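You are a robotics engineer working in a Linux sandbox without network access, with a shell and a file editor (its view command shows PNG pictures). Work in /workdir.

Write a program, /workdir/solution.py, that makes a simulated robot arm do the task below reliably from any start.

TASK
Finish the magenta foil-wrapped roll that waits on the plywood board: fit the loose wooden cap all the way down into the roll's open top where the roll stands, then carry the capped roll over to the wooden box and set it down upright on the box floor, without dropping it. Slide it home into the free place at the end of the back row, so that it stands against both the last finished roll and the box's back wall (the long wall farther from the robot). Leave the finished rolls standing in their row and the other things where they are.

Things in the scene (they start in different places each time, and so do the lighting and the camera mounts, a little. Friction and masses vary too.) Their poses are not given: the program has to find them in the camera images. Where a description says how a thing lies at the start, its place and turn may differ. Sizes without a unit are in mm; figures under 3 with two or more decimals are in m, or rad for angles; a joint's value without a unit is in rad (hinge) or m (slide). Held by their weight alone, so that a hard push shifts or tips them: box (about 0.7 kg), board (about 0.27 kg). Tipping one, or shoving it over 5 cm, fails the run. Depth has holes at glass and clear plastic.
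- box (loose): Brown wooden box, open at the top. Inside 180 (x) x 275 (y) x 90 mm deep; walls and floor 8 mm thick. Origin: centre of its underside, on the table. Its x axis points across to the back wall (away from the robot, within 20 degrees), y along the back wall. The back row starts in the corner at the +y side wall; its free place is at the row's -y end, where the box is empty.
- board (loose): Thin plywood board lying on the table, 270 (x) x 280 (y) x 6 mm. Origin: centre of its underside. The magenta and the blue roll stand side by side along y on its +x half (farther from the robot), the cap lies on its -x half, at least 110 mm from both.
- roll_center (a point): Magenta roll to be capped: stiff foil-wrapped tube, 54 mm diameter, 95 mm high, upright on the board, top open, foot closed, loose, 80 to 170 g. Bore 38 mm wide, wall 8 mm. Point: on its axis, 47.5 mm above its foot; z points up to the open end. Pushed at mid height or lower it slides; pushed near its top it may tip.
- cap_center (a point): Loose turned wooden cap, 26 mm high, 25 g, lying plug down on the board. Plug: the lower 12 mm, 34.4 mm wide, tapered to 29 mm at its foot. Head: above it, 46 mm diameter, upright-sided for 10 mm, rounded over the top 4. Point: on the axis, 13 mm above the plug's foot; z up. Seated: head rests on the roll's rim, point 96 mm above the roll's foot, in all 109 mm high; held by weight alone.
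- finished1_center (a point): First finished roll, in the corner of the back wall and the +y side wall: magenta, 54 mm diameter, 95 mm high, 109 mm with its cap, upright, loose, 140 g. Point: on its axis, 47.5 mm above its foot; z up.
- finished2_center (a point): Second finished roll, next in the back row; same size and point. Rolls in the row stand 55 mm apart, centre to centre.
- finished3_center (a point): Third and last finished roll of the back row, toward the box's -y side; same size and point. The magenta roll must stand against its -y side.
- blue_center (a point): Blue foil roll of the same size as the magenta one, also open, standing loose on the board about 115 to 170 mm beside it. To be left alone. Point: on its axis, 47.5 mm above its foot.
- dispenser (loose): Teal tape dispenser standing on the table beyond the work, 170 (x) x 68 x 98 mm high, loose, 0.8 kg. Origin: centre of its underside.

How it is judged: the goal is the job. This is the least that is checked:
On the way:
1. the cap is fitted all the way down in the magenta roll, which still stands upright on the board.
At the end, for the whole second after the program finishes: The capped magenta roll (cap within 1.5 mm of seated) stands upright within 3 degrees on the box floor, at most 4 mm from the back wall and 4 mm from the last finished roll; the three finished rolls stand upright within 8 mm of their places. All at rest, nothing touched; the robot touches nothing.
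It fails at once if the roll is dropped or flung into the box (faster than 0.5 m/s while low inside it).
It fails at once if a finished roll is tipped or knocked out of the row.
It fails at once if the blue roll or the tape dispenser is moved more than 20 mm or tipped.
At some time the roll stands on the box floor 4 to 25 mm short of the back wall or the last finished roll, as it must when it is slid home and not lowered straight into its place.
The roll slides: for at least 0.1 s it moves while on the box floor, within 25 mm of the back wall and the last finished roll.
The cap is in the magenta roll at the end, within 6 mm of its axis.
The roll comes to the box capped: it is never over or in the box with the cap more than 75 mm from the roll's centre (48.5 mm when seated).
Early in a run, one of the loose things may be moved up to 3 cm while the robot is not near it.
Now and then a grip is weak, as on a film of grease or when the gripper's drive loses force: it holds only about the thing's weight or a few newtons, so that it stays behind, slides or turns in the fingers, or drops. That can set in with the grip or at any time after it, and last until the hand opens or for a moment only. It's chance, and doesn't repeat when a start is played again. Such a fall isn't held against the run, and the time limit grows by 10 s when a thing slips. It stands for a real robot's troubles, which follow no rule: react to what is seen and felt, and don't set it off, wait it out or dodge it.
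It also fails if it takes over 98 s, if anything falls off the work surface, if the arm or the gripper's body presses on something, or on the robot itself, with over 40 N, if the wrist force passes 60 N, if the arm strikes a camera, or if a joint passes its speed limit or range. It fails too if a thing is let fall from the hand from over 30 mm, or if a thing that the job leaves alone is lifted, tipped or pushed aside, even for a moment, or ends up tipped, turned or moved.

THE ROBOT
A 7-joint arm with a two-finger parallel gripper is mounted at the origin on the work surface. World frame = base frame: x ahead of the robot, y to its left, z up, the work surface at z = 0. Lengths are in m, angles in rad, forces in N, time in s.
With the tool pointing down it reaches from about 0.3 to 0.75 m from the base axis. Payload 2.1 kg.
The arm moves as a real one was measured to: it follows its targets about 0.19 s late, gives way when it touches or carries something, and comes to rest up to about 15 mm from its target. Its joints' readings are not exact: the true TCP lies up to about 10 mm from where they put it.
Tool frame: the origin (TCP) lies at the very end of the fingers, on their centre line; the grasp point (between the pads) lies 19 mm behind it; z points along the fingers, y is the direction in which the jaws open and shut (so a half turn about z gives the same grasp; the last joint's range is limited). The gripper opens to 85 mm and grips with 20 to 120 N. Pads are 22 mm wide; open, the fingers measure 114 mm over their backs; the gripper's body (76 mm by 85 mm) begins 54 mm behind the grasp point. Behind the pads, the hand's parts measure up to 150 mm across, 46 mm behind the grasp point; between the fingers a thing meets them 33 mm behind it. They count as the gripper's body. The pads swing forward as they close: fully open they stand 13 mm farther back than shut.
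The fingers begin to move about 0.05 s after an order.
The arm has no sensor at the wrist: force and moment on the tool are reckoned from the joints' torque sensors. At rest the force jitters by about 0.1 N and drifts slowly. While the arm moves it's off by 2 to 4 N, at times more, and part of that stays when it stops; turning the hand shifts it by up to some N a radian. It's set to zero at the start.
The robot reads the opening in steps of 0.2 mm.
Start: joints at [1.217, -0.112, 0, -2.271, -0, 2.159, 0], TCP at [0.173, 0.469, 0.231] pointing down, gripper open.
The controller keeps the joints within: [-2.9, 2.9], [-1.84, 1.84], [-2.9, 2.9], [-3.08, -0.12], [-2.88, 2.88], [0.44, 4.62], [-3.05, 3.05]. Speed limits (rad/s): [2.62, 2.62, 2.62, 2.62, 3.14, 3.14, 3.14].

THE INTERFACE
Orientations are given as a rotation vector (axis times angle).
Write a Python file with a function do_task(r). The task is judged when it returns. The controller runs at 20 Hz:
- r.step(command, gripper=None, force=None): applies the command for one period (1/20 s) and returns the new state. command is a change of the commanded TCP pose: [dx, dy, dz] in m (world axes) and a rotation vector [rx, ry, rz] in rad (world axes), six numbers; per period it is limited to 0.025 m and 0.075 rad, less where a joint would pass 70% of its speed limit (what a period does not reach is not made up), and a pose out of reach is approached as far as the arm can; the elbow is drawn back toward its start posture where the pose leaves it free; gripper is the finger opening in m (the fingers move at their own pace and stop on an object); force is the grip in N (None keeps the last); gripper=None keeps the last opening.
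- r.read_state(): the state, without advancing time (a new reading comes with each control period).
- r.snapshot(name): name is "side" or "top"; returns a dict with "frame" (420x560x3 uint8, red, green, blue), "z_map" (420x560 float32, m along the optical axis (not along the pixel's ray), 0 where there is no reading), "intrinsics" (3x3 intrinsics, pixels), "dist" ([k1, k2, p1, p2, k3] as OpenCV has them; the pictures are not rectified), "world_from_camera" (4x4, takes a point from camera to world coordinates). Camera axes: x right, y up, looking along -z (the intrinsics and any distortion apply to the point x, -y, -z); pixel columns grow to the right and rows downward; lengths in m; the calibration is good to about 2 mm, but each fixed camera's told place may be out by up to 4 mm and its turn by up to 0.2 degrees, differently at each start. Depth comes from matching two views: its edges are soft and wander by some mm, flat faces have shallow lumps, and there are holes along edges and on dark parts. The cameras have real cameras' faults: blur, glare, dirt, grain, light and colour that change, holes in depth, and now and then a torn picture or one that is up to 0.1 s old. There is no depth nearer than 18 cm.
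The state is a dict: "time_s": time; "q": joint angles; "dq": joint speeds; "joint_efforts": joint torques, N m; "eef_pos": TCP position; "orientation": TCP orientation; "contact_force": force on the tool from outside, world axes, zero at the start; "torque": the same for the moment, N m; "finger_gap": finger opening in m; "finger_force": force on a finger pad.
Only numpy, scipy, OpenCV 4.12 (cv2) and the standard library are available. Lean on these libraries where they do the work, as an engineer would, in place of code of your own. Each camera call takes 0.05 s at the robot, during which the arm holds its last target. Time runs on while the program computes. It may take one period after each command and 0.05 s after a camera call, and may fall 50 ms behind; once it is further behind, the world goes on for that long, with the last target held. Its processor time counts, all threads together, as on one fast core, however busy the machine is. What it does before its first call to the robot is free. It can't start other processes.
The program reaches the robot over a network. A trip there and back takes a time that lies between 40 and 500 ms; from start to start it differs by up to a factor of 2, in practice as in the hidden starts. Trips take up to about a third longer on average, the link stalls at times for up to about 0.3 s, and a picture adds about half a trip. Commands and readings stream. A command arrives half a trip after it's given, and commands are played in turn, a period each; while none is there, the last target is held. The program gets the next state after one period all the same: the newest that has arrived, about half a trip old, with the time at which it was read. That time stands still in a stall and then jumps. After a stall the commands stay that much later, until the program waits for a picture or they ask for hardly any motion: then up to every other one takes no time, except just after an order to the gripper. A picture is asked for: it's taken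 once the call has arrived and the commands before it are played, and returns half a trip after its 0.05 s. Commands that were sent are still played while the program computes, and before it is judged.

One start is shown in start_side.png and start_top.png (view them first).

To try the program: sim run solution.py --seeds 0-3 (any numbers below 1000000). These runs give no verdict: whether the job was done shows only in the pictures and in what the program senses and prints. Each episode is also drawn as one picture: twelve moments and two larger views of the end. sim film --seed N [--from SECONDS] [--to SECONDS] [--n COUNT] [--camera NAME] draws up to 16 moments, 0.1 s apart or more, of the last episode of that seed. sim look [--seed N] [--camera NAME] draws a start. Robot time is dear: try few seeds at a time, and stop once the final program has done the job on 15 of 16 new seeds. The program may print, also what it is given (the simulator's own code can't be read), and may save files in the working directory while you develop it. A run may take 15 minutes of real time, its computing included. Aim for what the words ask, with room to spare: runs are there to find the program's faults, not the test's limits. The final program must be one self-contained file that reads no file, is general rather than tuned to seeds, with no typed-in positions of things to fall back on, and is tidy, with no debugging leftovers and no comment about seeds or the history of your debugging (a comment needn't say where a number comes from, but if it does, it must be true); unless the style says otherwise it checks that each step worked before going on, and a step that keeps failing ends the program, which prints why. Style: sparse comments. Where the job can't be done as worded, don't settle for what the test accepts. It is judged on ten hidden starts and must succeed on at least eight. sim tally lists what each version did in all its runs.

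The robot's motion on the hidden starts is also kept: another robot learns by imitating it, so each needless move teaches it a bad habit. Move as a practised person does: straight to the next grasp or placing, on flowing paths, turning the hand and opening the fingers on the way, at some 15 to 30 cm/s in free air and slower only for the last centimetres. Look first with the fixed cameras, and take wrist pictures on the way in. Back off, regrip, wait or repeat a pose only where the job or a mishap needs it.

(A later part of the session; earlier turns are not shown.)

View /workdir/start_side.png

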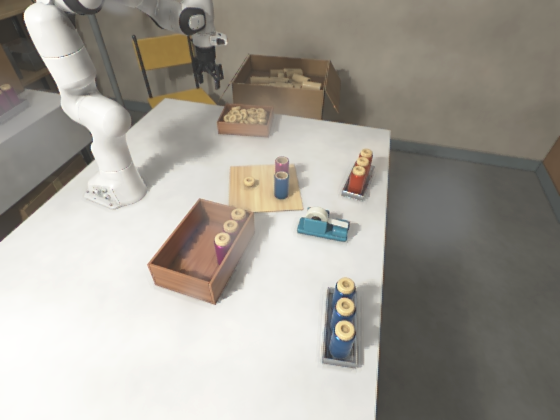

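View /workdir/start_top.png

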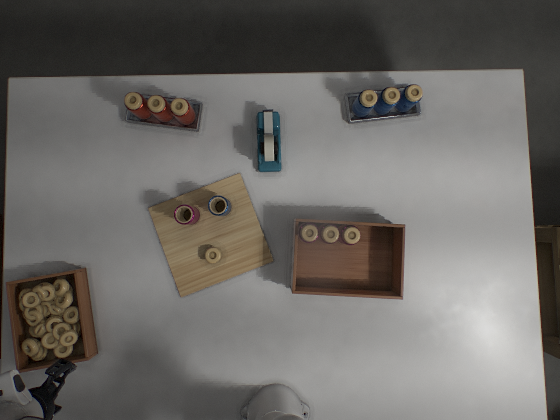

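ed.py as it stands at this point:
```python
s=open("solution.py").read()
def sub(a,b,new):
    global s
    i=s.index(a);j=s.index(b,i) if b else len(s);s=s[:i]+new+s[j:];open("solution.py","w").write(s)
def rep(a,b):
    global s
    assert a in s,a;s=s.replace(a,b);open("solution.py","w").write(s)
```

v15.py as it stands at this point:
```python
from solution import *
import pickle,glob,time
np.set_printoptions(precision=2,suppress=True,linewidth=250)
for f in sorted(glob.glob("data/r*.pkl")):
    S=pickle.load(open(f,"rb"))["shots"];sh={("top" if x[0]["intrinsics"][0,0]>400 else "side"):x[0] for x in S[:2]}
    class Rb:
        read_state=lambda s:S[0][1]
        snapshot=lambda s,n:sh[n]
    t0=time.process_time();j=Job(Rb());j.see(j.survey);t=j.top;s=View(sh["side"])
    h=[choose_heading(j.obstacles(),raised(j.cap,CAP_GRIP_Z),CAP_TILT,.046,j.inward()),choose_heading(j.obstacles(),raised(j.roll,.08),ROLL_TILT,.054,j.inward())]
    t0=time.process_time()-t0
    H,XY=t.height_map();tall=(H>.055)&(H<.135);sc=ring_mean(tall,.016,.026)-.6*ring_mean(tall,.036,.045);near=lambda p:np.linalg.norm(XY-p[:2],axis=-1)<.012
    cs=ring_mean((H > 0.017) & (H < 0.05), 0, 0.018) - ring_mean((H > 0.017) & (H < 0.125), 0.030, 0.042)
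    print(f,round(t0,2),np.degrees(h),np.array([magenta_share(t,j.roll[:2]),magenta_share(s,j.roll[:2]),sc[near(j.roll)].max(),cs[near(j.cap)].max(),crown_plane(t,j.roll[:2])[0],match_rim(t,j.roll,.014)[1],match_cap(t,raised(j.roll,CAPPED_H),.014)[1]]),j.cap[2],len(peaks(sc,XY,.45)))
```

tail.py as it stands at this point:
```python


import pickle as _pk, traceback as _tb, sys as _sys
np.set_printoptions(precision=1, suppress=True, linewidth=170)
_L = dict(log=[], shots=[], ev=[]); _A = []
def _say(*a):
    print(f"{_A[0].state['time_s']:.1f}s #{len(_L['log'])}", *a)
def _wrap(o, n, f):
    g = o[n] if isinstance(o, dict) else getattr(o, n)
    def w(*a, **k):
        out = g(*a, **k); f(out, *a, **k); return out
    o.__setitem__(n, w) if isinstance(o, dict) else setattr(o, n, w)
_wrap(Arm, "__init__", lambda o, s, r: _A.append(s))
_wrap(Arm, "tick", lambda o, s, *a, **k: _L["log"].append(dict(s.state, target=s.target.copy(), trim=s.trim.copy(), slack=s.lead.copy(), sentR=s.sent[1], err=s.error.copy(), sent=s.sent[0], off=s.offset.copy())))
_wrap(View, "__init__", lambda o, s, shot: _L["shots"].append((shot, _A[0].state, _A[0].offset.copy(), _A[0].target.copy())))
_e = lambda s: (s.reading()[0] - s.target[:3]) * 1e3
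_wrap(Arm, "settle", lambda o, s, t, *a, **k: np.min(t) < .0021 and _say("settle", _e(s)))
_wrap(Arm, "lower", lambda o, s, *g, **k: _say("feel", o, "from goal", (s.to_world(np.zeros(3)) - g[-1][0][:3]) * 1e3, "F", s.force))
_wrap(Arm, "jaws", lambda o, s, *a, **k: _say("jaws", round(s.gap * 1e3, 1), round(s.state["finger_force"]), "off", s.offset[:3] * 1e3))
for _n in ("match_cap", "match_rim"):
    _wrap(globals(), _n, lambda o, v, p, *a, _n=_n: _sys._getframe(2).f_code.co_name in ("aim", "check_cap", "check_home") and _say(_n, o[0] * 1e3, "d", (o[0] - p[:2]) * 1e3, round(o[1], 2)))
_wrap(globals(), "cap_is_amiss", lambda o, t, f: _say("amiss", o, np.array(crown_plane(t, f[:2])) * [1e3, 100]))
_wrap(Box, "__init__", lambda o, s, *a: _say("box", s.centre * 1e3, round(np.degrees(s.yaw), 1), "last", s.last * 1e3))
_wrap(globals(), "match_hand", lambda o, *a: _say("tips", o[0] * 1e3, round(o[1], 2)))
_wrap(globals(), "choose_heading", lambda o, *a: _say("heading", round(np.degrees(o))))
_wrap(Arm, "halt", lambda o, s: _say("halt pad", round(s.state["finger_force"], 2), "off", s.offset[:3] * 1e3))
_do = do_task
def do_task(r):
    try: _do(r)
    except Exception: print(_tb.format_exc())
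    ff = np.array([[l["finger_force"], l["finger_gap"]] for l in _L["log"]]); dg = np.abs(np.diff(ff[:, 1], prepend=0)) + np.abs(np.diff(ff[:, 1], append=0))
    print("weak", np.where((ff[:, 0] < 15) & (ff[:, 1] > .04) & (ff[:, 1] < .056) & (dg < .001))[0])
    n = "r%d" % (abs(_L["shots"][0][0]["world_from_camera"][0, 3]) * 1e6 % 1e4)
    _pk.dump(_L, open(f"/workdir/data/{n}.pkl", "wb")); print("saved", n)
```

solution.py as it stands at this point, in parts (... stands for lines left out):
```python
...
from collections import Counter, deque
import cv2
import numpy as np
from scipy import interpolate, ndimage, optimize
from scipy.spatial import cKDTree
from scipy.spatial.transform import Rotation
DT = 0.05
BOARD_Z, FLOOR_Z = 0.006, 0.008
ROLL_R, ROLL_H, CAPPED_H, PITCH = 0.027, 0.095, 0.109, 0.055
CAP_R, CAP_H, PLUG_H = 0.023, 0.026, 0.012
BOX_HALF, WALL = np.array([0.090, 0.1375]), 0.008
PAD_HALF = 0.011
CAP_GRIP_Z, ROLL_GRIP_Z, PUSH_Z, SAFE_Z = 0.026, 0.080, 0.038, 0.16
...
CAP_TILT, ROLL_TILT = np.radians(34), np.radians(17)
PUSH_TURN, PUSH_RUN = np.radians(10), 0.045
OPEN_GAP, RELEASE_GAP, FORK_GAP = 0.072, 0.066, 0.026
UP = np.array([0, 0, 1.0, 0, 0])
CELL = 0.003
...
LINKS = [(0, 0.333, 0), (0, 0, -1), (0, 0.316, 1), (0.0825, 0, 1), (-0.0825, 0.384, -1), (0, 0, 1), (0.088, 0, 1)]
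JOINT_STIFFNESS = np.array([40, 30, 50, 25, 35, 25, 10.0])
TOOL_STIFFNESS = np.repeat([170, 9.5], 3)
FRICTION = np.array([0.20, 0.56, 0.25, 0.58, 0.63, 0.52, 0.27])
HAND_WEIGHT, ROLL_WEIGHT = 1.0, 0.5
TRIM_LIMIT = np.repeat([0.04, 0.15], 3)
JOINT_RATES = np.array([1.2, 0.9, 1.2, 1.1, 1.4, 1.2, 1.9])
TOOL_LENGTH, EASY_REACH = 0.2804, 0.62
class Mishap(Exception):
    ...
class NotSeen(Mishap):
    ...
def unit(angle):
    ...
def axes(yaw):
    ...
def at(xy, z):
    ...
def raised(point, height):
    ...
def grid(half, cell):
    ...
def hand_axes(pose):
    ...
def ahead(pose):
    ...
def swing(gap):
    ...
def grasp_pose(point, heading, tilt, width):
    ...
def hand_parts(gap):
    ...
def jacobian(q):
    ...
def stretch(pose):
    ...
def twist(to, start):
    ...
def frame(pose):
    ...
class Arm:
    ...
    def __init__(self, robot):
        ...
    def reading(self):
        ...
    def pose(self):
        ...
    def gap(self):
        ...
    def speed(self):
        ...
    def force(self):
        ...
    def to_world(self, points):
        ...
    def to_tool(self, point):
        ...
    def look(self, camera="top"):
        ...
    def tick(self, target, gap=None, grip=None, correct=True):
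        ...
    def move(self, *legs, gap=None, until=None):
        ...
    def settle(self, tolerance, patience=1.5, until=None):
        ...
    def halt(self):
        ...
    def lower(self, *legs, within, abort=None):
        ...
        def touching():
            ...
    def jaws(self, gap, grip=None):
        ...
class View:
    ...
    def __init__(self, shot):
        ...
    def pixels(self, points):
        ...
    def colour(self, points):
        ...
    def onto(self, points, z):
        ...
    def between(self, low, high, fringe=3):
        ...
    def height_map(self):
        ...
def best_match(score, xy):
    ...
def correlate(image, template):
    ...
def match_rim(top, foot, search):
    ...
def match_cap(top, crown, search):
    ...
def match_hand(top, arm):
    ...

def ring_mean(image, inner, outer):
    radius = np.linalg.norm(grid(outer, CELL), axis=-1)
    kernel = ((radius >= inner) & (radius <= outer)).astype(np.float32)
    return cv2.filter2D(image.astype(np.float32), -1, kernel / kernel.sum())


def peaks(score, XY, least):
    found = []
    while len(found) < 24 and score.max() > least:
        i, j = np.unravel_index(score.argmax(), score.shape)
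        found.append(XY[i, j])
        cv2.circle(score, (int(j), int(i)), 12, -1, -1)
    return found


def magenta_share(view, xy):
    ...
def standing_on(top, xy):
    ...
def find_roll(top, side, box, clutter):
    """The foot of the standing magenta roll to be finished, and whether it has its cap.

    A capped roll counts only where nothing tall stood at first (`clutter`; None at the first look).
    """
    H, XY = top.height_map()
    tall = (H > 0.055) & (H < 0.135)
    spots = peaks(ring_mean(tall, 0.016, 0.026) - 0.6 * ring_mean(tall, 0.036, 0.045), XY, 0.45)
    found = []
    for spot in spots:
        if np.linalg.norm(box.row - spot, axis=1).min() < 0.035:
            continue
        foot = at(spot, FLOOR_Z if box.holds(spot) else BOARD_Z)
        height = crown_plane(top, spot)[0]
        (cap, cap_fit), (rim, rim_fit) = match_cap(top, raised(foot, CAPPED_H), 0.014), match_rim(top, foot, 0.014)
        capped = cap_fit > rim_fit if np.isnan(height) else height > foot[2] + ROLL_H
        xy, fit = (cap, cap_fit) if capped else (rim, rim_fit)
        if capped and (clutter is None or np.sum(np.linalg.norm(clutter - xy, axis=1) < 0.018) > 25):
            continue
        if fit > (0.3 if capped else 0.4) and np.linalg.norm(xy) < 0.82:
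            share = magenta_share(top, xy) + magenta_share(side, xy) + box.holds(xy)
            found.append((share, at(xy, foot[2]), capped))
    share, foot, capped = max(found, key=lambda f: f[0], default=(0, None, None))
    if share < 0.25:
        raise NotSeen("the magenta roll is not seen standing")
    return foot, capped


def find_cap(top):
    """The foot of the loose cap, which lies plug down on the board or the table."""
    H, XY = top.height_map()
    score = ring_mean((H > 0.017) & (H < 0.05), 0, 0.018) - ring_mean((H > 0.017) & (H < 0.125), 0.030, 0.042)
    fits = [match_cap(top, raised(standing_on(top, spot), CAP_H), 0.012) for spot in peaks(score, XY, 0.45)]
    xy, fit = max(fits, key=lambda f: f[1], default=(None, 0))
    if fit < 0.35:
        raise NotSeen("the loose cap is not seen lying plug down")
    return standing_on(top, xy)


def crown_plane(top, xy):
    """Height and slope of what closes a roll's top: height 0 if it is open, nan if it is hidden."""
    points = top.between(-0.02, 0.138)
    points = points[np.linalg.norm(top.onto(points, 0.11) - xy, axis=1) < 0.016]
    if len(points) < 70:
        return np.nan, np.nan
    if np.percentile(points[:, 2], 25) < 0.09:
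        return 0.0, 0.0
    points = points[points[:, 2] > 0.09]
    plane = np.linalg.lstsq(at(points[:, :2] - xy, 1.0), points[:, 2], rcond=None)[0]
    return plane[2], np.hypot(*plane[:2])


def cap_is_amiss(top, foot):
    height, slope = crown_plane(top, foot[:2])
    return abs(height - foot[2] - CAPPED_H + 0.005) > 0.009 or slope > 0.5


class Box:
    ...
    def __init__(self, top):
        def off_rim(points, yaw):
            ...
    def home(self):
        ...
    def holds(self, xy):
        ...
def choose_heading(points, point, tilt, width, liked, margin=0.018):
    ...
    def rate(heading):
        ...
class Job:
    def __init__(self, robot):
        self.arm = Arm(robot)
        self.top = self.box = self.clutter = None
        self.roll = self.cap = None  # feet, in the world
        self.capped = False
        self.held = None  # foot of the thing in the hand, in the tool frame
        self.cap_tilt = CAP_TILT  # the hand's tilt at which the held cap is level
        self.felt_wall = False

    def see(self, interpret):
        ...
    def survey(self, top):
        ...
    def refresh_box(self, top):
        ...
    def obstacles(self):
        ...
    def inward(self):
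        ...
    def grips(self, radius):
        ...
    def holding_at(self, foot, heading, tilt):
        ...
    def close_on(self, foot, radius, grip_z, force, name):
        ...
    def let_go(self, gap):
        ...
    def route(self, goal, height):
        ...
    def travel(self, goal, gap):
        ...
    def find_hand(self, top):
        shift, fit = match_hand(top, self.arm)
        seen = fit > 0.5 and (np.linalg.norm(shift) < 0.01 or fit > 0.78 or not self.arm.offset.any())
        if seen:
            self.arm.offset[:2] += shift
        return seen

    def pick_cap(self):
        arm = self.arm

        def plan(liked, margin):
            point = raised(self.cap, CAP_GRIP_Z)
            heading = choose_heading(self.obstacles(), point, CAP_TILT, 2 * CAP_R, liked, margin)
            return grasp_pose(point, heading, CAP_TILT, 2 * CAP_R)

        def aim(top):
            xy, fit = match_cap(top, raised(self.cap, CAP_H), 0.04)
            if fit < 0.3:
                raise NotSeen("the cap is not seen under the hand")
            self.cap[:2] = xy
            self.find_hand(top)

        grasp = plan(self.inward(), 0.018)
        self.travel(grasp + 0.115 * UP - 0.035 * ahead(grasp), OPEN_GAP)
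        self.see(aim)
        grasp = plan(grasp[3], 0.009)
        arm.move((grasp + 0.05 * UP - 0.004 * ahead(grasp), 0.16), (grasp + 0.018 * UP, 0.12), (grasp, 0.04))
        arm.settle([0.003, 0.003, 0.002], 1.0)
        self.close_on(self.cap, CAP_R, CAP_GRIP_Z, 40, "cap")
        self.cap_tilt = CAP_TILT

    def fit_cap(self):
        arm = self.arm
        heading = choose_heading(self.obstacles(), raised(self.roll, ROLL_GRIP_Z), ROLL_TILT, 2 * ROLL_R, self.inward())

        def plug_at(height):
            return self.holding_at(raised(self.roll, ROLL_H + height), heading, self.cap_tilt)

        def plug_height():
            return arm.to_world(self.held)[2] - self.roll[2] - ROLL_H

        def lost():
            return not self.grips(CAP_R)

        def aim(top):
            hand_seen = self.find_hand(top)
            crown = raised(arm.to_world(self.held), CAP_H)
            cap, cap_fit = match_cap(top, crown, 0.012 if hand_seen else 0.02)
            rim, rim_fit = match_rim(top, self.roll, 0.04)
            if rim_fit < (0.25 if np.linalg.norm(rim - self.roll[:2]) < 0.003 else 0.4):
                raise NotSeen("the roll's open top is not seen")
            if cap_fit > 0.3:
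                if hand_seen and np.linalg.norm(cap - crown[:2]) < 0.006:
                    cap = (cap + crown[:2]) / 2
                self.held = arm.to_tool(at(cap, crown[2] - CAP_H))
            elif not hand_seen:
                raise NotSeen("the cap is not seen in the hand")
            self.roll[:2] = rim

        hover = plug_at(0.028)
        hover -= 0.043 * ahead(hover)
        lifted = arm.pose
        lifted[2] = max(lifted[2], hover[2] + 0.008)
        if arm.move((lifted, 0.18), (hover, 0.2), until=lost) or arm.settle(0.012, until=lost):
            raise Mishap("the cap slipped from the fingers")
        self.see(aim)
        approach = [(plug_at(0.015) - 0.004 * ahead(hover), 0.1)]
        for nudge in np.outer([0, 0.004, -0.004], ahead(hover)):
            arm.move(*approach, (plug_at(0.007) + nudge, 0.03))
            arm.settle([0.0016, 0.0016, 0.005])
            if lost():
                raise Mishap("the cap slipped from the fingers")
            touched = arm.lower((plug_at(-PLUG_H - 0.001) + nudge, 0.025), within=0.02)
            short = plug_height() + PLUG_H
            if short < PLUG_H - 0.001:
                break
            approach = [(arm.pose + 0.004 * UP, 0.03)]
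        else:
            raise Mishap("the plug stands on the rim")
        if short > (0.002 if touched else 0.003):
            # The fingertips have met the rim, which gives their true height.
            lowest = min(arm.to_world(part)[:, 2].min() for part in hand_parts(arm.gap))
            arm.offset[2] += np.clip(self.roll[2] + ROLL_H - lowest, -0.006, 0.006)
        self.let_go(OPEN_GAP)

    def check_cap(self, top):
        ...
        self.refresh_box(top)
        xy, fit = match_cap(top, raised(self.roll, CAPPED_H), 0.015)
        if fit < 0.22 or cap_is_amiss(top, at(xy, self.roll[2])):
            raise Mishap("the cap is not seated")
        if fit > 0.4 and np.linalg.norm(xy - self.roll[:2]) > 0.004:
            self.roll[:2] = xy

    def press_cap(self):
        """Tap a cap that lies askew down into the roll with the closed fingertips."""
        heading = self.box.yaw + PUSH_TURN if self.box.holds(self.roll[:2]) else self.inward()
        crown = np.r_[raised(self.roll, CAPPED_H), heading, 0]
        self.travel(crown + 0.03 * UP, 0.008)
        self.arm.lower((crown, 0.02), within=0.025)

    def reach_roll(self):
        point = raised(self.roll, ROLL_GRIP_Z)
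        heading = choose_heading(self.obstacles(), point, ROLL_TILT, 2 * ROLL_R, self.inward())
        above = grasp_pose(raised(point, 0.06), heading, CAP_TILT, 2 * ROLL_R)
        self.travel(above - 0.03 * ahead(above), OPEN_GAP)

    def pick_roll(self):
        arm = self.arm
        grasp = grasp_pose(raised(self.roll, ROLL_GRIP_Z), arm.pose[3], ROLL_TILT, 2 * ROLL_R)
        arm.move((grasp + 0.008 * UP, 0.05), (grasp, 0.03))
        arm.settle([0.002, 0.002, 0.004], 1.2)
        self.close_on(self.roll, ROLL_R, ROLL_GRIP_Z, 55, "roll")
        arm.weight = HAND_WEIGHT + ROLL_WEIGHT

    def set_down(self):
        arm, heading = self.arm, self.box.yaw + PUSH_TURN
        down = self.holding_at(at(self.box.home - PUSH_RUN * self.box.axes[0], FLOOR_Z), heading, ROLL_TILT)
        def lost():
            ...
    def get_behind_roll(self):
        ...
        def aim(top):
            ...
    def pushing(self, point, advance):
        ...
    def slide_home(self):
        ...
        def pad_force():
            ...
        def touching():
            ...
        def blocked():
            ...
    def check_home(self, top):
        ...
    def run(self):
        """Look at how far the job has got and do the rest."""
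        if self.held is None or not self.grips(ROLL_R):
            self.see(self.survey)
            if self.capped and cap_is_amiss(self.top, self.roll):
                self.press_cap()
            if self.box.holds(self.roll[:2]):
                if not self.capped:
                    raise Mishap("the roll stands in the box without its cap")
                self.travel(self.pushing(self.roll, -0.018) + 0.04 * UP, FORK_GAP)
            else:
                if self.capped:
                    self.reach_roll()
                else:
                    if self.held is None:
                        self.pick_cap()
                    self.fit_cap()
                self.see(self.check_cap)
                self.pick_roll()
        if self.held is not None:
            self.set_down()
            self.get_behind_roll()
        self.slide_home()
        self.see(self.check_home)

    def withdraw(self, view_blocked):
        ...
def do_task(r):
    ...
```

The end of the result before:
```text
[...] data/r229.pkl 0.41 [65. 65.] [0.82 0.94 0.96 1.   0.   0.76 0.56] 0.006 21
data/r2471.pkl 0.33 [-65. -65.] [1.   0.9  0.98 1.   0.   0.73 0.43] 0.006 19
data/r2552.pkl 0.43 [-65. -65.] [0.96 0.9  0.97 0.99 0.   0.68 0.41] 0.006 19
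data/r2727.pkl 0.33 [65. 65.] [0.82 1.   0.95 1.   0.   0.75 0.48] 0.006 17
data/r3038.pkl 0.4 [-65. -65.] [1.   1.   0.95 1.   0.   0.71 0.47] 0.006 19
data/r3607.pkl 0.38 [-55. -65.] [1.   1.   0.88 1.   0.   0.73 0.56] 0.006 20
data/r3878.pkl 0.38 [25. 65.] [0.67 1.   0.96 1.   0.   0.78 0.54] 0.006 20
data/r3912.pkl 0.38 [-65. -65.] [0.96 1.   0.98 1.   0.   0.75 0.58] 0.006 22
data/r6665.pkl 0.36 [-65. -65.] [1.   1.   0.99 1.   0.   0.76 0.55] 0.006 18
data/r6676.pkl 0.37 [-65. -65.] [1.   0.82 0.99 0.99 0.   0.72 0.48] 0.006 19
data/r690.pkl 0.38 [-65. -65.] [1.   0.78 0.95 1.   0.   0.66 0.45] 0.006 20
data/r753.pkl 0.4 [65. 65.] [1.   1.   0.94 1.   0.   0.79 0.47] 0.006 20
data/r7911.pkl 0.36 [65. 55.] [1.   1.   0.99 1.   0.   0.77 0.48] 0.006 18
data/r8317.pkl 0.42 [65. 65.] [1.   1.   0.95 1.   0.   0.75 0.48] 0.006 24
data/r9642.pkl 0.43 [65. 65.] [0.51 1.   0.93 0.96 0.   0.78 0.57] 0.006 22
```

```bash
cd /workdir; python3 - <<'E'
from ed import *
rep("def peaks(",'''def hole_allowance(H):
    """Score for an isolated hole in the depth, which may hide a thing."""
    return 0.7 * np.maximum(ring_mean(H < -0.5, 0, 0.022) - ring_mean(H < -0.5, 0.033, 0.042), 0)


def peaks(''')
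rep("- 0.6 * ring_mean(tall, 0.036, 0.045), XY","- 0.6 * ring_mean(tall, 0.036, 0.045) + hole_allowance(H), XY")
rep("    fits = [match_cap(top, raised(standing_on","    score += hole_allowance(H)\n    fits = [match_cap(top, raised(standing_on")
E
python3 v15.py | cut -c1-40 | paste - - -; cat > f.sh <<'E'
(cat solution.py tail.py inj.py; echo "FAULTS=$2") | sed "${3:-}" > dev.py; sim run dev.py --seeds $1 | grep -v "settle\|halt pad [0-9][0-9]\|box \["
E
sh f.sh 22 '[("roll",.10,7)]'; sh f.sh 21 '[("roll",.19,2)]'; sh f.sh 23 '[]' 's/np.outer(\[0, 0.004, -0.004\]/np.outer([0.008, 0.0075, -0.004]/; s/if short < PLUG_H - 0.001:/if len(approach) and approach[0][1] < .05:/'
```

```text
data/r1123.pkl 0.47 [-65. -65.] [1.   0.	data/r1338.pkl 0.45 [-65. -45.] [1.  1. 	data/r1522.pkl 0.47 [-65. -65.] [1.   1.
data/r2062.pkl 0.4 [65. 65.] [0.89 1.   	data/r229.pkl 0.48 [65. 65.] [0.82 0.94 	data/r2471.pkl 0.47 [-65. -65.] [1.   0.
data/r2552.pkl 0.46 [-65. -65.] [0.96 0.	data/r2727.pkl 0.4 [65. 65.] [0.82 1.   	data/r3038.pkl 0.45 [-65. -65.] [1.   1.
data/r3607.pkl 0.44 [-55. -65.] [1.   1.	data/r3878.pkl 0.4 [25. 65.] [0.67 1.   	data/r3912.pkl 0.46 [-65. -65.] [0.96 1.
data/r6665.pkl 0.41 [-65. -65.] [1.   1.	data/r6676.pkl 0.48 [-65. -65.] [1.   0.	data/r690.pkl 0.49 [-65. -65.] [1.   0.7
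data/r753.pkl 0.44 [65. 65.] [1.   1.   	data/r7911.pkl 0.41 [65. 55.] [1.   1.  	data/r8317.pkl 0.42 [65. 65.] [1.   1.  
data/r9642.pkl 0.47 [65. 65.] [0.51 1.  		
seed 22: ran (37.05 s, 1.08 s of it while the program computed)
  peaks (forces smoothed over 0.04 s; joint_speed as a share of its limit): {'wrist_N': 6.52, 'joint_speed': 0.55}
  printed:
    0.4s #0 heading -65
    4.2s #61 match_cap [525.1  17.4] d [0. 0.] 0.73
    4.2s #61 tips [-11.3   0.4] 0.53
    4.2s #61 heading -65
    7.1s #118 jaws 43.7 41 off [-11.3   0.4   0. ]
    7.1s #118 heading -65
    10.2s #171 tips [-0.2  2.4] 0.59
    10.2s #171 match_cap [699.5  47.1] d [0.9 0.3] 0.49
    10.2s #171 match_rim [716.5   5.9] d [ 0.  -0.2] 0.73
    12.7s #222 feel True from goal [ 1.2 -0.1  6.2] F [0.6 0.7 2.9]
    13.1s #230 jaws 71.4 0 off [-11.6   2.9  -3.6]
    13.3s #230 tips [ 2.5 -0.3] 0.67
    13.3s #230 match_cap [717.8   4.9] d [ 1.3 -1. ] 0.57
    13.3s #230 amiss False [nan nan]
    15.6s #272 jaws 52.4 59 off [-9.1  2.6 -3.6]
    INJECT roll
    16.6s #292 halt pad 0.0 off [-6.3  7.  -3.6]
    16.6s #292 feel True from goal [144.1 365.9 102.3] F [ 0.8  1.  -0.6]
    Trying again: the roll slipped from the fingers.
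    17.6s #312 jaws 64.9 0 off [-6.3  7.  -3.6]
    19.6s #340 amiss False [110.8   6.7]
    19.6s #340 heading -65
    21.4s #363 tips [-5.4 -5.1] 0.67
    21.4s #363 match_cap [717.9  10.5] d [ 0.  -0.2] 0.81
    21.4s #363 amiss False [111.4   7.6]
    24.2s #419 jaws 52.4 58 off [-11.1   2.4  -3.6]
    28.9s #512 feel True from goal [0.6 2.1 8.1] F [-1.9  1.9  4.2]
    29.3s #520 jaws 65.1 0 off [-8.1  8.  -2.7]
    31.1s #550 match_cap [ 586.4 -357.7] d [7.4 0.7] 0.89
    31.1s #550 match_cap [ 618.6 -302.8] d [0. 0.] 0.88
    31.3s #554 jaws 27.0 0 off [-0.7  8.7 -2.7]
    33.9s #606 halt pad 0.8 off [-3.3  8.  -2.7]
    35.6s #634 match_cap [ 624.2 -354.5] d [0.3 0.9] 0.9
    35.6s #634 amiss False [112.   15.7]
    Done: -0.4 mm off the row's line, -0.9 mm from the last finished roll.
    weak [282 283 284 285 286 287 288]
    saved r7431
seed 22 drawn, picture: /workdir/pics/film_35_22.png
1 run
seed 21: ran (27.6 s, 2.46 s of it while the program computed)
  peaks (forces smoothed over 0.04 s; joint_speed as a share of its limit): {'wrist_N': 6.6, 'joint_speed': 0.34}
  printed:
    0.3s #0 heading 65
    4.9s #78 match_cap [554.4 -88. ] d [-0.  -0.1] 0.83
    4.9s #78 tips [1.  7.6] 0.91
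    4.9s #78 heading 65
    7.3s #127 jaws 43.5 41 off [1.  7.6 0. ]
    7.3s #127 heading 65
    10.3s #177 tips [0.8 0.2] 0.78
    10.3s #177 match_cap [ 648.3 -202.7] d [-0.5  1.9] 0.49
    10.3s #177 match_rim [ 666. -166.] d [-0.1 -0.1] 0.55
    12.9s #229 feel False from goal [0.1 0.1 1. ] F [0.1 0.7 2.7]
    13.3s #237 jaws 69.8 0 off [1.8 7.8 0. ]
    13.5s #237 tips [-1.1 -1.6] 0.86
    13.5s #237 match_cap [ 665.2 -165.5] d [-0.9  0.4] 0.53
    13.5s #237 amiss False [109.3  33.6]
    15.7s #279 jaws 52.6 58 off [0.6 6.2 0. ]
    INJECT roll
    17.0s #304 halt pad 0.0 off [-2.8  5.5  0. ]
    17.0s #304 feel True from goal [  47.9 -369.   148.5] F [1.6 0.7 0.4]
    Trying again: the roll slipped from the fingers.
    18.0s #324 jaws 65.8 0 off [-2.8  5.5  0. ]
    Trying again: the magenta roll is not seen standing.
    Trying again: the magenta roll is not seen standing.
    Giving up: the magenta roll is not seen standing.
    weak [299]
    saved r3491
seed 21 drawn, picture: /workdir/pics/film_36_21.png
1 run
seed 23: ran (35.73 s, 1.65 s of it while the program computed)
  peaks (forces smoothed over 0.04 s; joint_speed as a share of its limit): {'wrist_N': 8.2, 'joint_speed': 0.46}
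  printed:
    0.5s #0 heading 55
    4.8s #72 match_cap [506.6 -45.5] d [ 0.  -0.1] 0.75
    4.8s #72 tips [-4.9  2.8] 0.9
    4.8s #72 heading 55
    7.4s #125 jaws 45.3 3 off [-4.9  2.8  0. ]
    7.4s #125 heading 65
    10.4s #176 tips [2.  0.1] 0.8
    10.4s #176 match_cap [ 574.8 -160.5] d [0.8 1.7] 0.63
    10.4s #176 match_rim [ 589.3 -125.3] d [ 0.  -0.1] 0.5
    13.5s #238 feel True from goal [-0.1 -0.4 12. ] F [-1.9 -0.5  5. ]
    16.5s #298 feel True from goal [-0.4  0.5 12. ] F [-0.8  0.4  6.9]
    17.1s #310 jaws 71.8 0 off [-2.9  2.9 -6. ]
    17.6s #310 tips [-0.4 -1.9] 0.71
    17.6s #310 match_cap [ 591.3 -127.2] d [ 2.  -1.9] 0.44
    17.6s #310 amiss True [118.2  60.5]
    18.1s #310 tips [0.1 0. ] 0.72
    18.1s #310 match_cap [ 591.1 -126.9] d [ 1.9 -1.6] 0.44
    18.1s #310 amiss True [117.4  57.4]
    Trying again: the cap is not seated.
    20.1s #337 amiss True [115.9  84.8]
    23.8s #404 halt pad 1.29 off [-3.3  1.  -6. ]
    23.8s #404 feel True from goal [-0.8 -0.8  7.1] F [-0.2  0.4  2.9]
    23.8s #404 heading 65
    25.9s #441 tips [-0.4  0.9] 0.89
    25.9s #441 match_cap [ 588.  -129.4] d [-1.8  0.7] 0.51
    25.9s #441 amiss True [116.8  61.6]
    26.3s #441 tips [ 0.7 -1.2] 0.88
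    26.3s #441 match_cap [ 588.1 -129.4] d [-1.6  0.7] 0.51
    26.3s #441 amiss True [114.6  87.7]
    Trying again: the cap is not seated.
    28.1s #464 amiss True [114.7  80.5]
    31.7s #530 halt pad 1.4 off [-3.   0.5 -6. ]
    31.7s #530 feel True from goal [-0.6 -1.1  6.7] F [-1.1 -0.4  2.9]
    31.7s #530 heading 65
    33.9s #567 tips [-1.6  1.9] 0.89
    33.9s #567 match_cap [ 587.4 -129.4] d [-1.4 -0.2] 0.41
    33.9s #567 amiss True [115.   58.1]
    34.2s #567 tips [ 1.7 -1.6] 0.88
    34.2s #567 match_cap [ 587.8 -129.3] d [-1.  -0.1] 0.47
    34.2s #567 amiss True [115.7  59.8]
    Giving up: the cap is not seated.
    weak [122 123 124 125 126 127 128 129 130 131 132 133 134 135 136 137 138 139 140 141 142 143 144 145 146 147 148 149 150 151 152 153 154 155 156 157 158 159 160 161 162 163
     164 165 166 167 168 169 170 171 172 173 174 175 176 177 178 179 180 181 182 183 184 185 186 187 188 189 190 191 192 193 194 195 196 197 198 199 200 201 202 203 204 205
     206 207 208 209 210 211 212 213 214 215 216 217 218 219 220 221 222 223 224 225 226 227 228 229 230 231 232 233]
    saved r4204
seed 23 drawn, picture: /workdir/pics/film_37_23.png
1 run
```

```bash
cd /workdir; python3 - <<'E'
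from ed import *
sub("    def press_cap","    def reach_roll",'''    def regrasp_cap(self):
        """Take hold of a cap that lies askew on the roll; jaws that close along its slope level it."""
        slope = crown_plane(self.top, self.roll[:2])[1]
        middle = self.inward() / 3
        self.cap = raised(self.roll, ROLL_H - PLUG_H / 2)
        self.pick_cap(middle + (np.arctan2(*slope[::-1]) - middle) % np.pi - np.pi / 2)

''')
rep("def pick_cap(self):","def pick_cap(self, liked_heading):");rep("plan(self.inward(), 0.018)","plan(liked_heading, 0.018)")
rep("return np.nan, np.nan","return np.nan, np.zeros(2)");rep("return 0.0, 0.0","return 0.0, np.zeros(2)")
rep("plane[2], np.hypot(*plane[:2])","plane[2], plane[:2]");rep("slope > 0.5","np.linalg.norm(slope) > 0.5")
sub("            if self.capped and cap_is_amiss","            if self.box.holds","")
rep('''                if self.capped:
                    self.reach_roll()
                else:
                    if self.held is None:
                        self.pick_cap()
                    self.fit_cap()
''','''                if self.capped and cap_is_amiss(self.top, self.roll):
                    self.regrasp_cap()
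                elif not self.capped and self.held is None:
                    self.pick_cap(self.inward())
                if self.held is None:
                    self.reach_roll()
                else:
                    self.fit_cap()
''')
rep('''55, "roll")
''','''55, "roll")
        if arm.state["finger_force"] < 8:
            print("The grip feels too weak to lift the roll: gripping again.")
            self.let_go(OPEN_GAP)
            self.close_on(self.roll, ROLL_R, ROLL_GRIP_Z, 55, "roll")
''')
t=open("tail.py").read().replace("np.array(crown_plane(t, f[:2])) * [1e3, 100]","np.hstack(crown_plane(t, f[:2])) * [1e3, 100, 100]");open("tail.py","w").write(t)
E
sh f.sh 23 '[]' 's/np.outer(\[0, 0.004, -0.004\]/np.outer([0.0075 * (not self.capped), 0.004, -0.004]/; s/if short < PLUG_H - 0.001:/if not self.capped or short < PLUG_H - 0.001:/; s/if short > (0.002 if/if self.capped and short > (0.002 if/'
```

```text
seed 23: ran (46.04 s, 1.69 s of it while the program computed)
  peaks (forces smoothed over 0.04 s; joint_speed as a share of its limit): {'wrist_N': 7.98, 'joint_speed': 0.66}
  printed:
    0.5s #0 heading 55
    4.8s #72 match_cap [506.6 -45.5] d [ 0.  -0.2] 0.76
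    4.8s #72 tips [-4.9  2.8] 0.9
    4.8s #72 heading 55
    7.3s #122 jaws 43.7 41 off [-4.9  2.8  0. ]
    7.3s #122 heading 65
    10.3s #173 tips [1.9 0. ] 0.8
    10.3s #173 match_cap [ 574.7 -160.4] d [0.8 1.7] 0.59
    10.3s #173 match_rim [ 589.3 -125.3] d [ 0.  -0.1] 0.5
    13.8s #242 feel True from goal [-0.2 -0.1 12.4] F [-0.8 -0.6  4.8]
    14.4s #254 jaws 71.8 0 off [-3.   2.9  0. ]
    14.8s #254 tips [-1.  -1.6] 0.71
    14.8s #254 match_cap [ 591.  -126.4] d [ 1.7 -1.1] 0.48
    14.8s #254 amiss True [118.7   3.9  57.6]
    15.2s #254 tips [0.4 0.6] 0.7
    15.2s #254 match_cap [ 592.3 -126.7] d [ 3.  -1.4] 0.51
    15.2s #254 amiss True [119.    6.3  58.5]
    Trying again: the cap is not seated.
    17.1s #279 amiss True [117.9  11.   73.4]
    17.1s #279 heading -8
    20.0s #323 match_cap [ 589.4 -128.9] d [-1.5 -2.2] 0.68
    20.0s #323 tips [-9.7  0. ] 0.7
    20.0s #323 heading -8
    23.2s #387 jaws 41.5 40 off [-13.2   1.8   0. ]
    23.2s #387 heading 65
    26.3s #443 tips [ 7.7 -0.2] 0.7
    26.3s #443 match_cap [ 580.6 -167.2] d [-2.  -3.1] 0.32
    26.3s #443 match_rim [ 589.8 -129.9] d [-1.1 -3.2] 0.53
    29.7s #510 feel True from goal [-1.1 -1.   1.3] F [-0.6 -0.7  4.1]
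    30.1s #519 jaws 69.1 0 off [-5.6  1.6  0. ]
    30.4s #519 tips [ 0.6 -0.7] 0.76
    30.4s #519 match_cap [ 595.5 -126.7] d [5.7 3.2] 0.35
    30.4s #519 amiss True [116.1 -45.9  33.1]
    30.8s #519 tips [0.1 0.3] 0.74
    30.8s #519 match_cap [ 587.6 -130.9] d [-2.2 -1. ] 0.37
    30.8s #519 amiss True [119.9 -45.1  41.4]
    Trying again: the cap is not seated.
    32.8s #546 amiss True [118.8 -26.2  66.1]
    32.8s #546 heading 22
    35.1s #580 match_cap [ 591.7 -132.8] d [ 3.  -2.7] 0.65
    35.1s #580 tips [-4.1  0.7] 0.84
    35.1s #580 heading 22
    37.6s #630 jaws 42.4 39 off [-9.   1.8  0. ]
    37.6s #630 heading 65
    40.1s #666 tips [ 5.8 -0.1] 0.74
    40.1s #666 match_cap [ 579.  -170.3] d [ 1.  -1.8] 0.36
    40.1s #666 match_rim [ 590.  -129.8] d [1.3 0.3] 0.56
    43.2s #729 feel True from goal [ 0.7 -0.5  3.1] F [ 0.  -0.4  4.2]
    43.8s #740 jaws 70.7 0 off [-3.2  1.7  0.4]
    44.2s #740 tips [-1.  -0.6] 0.76
    44.2s #740 match_cap [ 594.  -131.2] d [ 4.1 -1.5] 0.45
    44.2s #740 amiss True [114.5 -75.8   8.2]
    44.5s #740 tips [0.2 0.3] 0.76
    44.5s #740 match_cap [ 594.  -131.3] d [ 4.  -1.5] 0.43
    44.5s #740 amiss True [117.6 -76.9   2.6]
    Giving up: the cap is not seated.
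    weak []
    saved r4204
seed 23 drawn, picture: /workdir/pics/film_38_23.png
1 run
```

```bash
cd /workdir; python3 - <<'E'
from ed import *
sub("    def regrasp_cap","    def reach_roll",'''    def regrasp_cap(self):
        """Take hold of a cap that lies askew on the roll, so that tilting the hand will level it."""
        slope = crown_plane(self.top, self.roll[:2])[1]
        middle = self.inward() / 3
        heading = middle + (np.arctan2(*slope[::-1]) - middle + np.pi / 2) % np.pi - np.pi / 2
        self.cap = raised(self.roll, ROLL_H - 0.007)
        self.pick_cap(heading, np.clip(np.arctan(slope @ unit(heading)), -0.5, 0.5))

''')
rep("def pick_cap(self, liked_heading):\n        arm = self.arm","def pick_cap(self, liked_heading, lean=0.0):\n        arm, tilt = self.arm, CAP_TILT + 0.65 * lean")
rep("point, CAP_TILT, 2 * CAP_R, liked","point, tilt, 2 * CAP_R, liked");rep("heading, CAP_TILT, 2 * CAP_R)","heading, tilt, 2 * CAP_R)")
rep('"cap")\n        self.cap_tilt = CAP_TILT\n','''"cap")
        self.cap_tilt = tilt - lean
        self.held += (PLUG_H + 0.005) * (hand_axes(grasp)[2] - hand_axes(np.r_[grasp[:4], self.cap_tilt])[2])
''')
rep("if short < PLUG_H - 0.001:","if short < PLUG_H - 0.0027:")
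E
sh f.sh 23 '[]' 's/np.outer(\[0, 0.004, -0.004\]/np.outer([0.0075 * (not self.capped), 0.004, -0.004]/; s/if short < PLUG_H - 0.0027:/if not self.capped or short < PLUG_H - 0.0027:/; s/if short > (0.002 if/if self.capped and short > (0.002 if/' | tail -n +17
```

```text
    15.1s #260 amiss True [117.7  17.4  57.7]
    15.5s #260 tips [0.3 0.6] 0.72
    15.5s #260 match_cap [ 591.8 -126.4] d [ 2.6 -1.1] 0.46
    15.5s #260 amiss True [119.2  13.2  51.7]
    Trying again: the cap is not seated.
    17.4s #286 amiss True [117.5   5.   65.6]
    17.4s #286 heading 86
    19.7s #316 match_cap [ 589.  -129.4] d [-1.6 -2.7] 0.67
    19.7s #316 tips [3.4 0.5] 0.87
    19.7s #316 heading 86
    22.1s #364 jaws 43.3 43 off [-0.1  2.5  0. ]
    22.1s #364 heading 65
    24.3s #401 tips [-5.9  1.3] 0.77
    24.3s #401 match_cap [ 575.4 -161.8] d [9.1 4. ] 0.19
    24.3s #401 match_rim [ 589.1 -125.4] d [-1.4  1.3] 0.56
    27.5s #466 feel True from goal [-0.4 -0.7  2.9] F [-0.7  0.4  3.6]
    28.0s #475 jaws 71.6 0 off [-6.   3.7  0. ]
    28.3s #475 tips [-0.5 -2.2] 0.85
    28.3s #475 match_cap [ 593.6 -124.5] d [4.4 0.8] 0.2
    28.6s #475 tips [0.1 0.8] 0.88
    28.6s #475 match_cap [ 592.3 -113.2] d [ 3.2 12.1] 0.19
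    Trying again: the cap is not seated.
    30.8s #507 amiss False [109.5  -8.1  18.2]
    30.8s #507 heading 65
    32.7s #530 tips [1.9 1.9] 0.88
    32.7s #530 match_cap [ 589.5 -125.4] d [-0.8  1.2] 0.59
    32.7s #530 amiss False [113.1  -5.2  14.7]
    35.4s #584 jaws 52.9 58 off [-4.7  3.5  0. ]
    39.7s #670 feel True from goal [-0.4 -1.  11.6] F [-4.2 -3.6  5.1]
    40.3s #681 jaws 65.6 0 off [-5.9  0.7 -2.6]
    42.4s #713 match_cap [569.1 179. ] d [-1.5 -5.4] 0.8
    42.4s #713 match_cap [627.  228.1] d [0.  0.1] 0.83
    42.5s #716 jaws 27.7 0 off [-7.4 -4.7 -2.6]
    45.2s #770 halt pad 1.6 off [-5.7 -4.8 -2.6]
    47.0s #798 match_cap [614.1 176.6] d [-2.4 -0.2] 0.82
    47.0s #798 amiss False [111.5   9.    3.9]
    Done: 2.3 mm off the row's line, 0.8 mm from the last finished roll.
    weak [372 373 374 375 376 377 378 379 380 381 382 383 384 385 386 387 388 389 390 391 392 393 394 395 396 397 398 399 400 401 402 403 404 405 406]
    saved r4204
seed 23 drawn, picture: /workdir/pics/film_39_23.png
1 run
```

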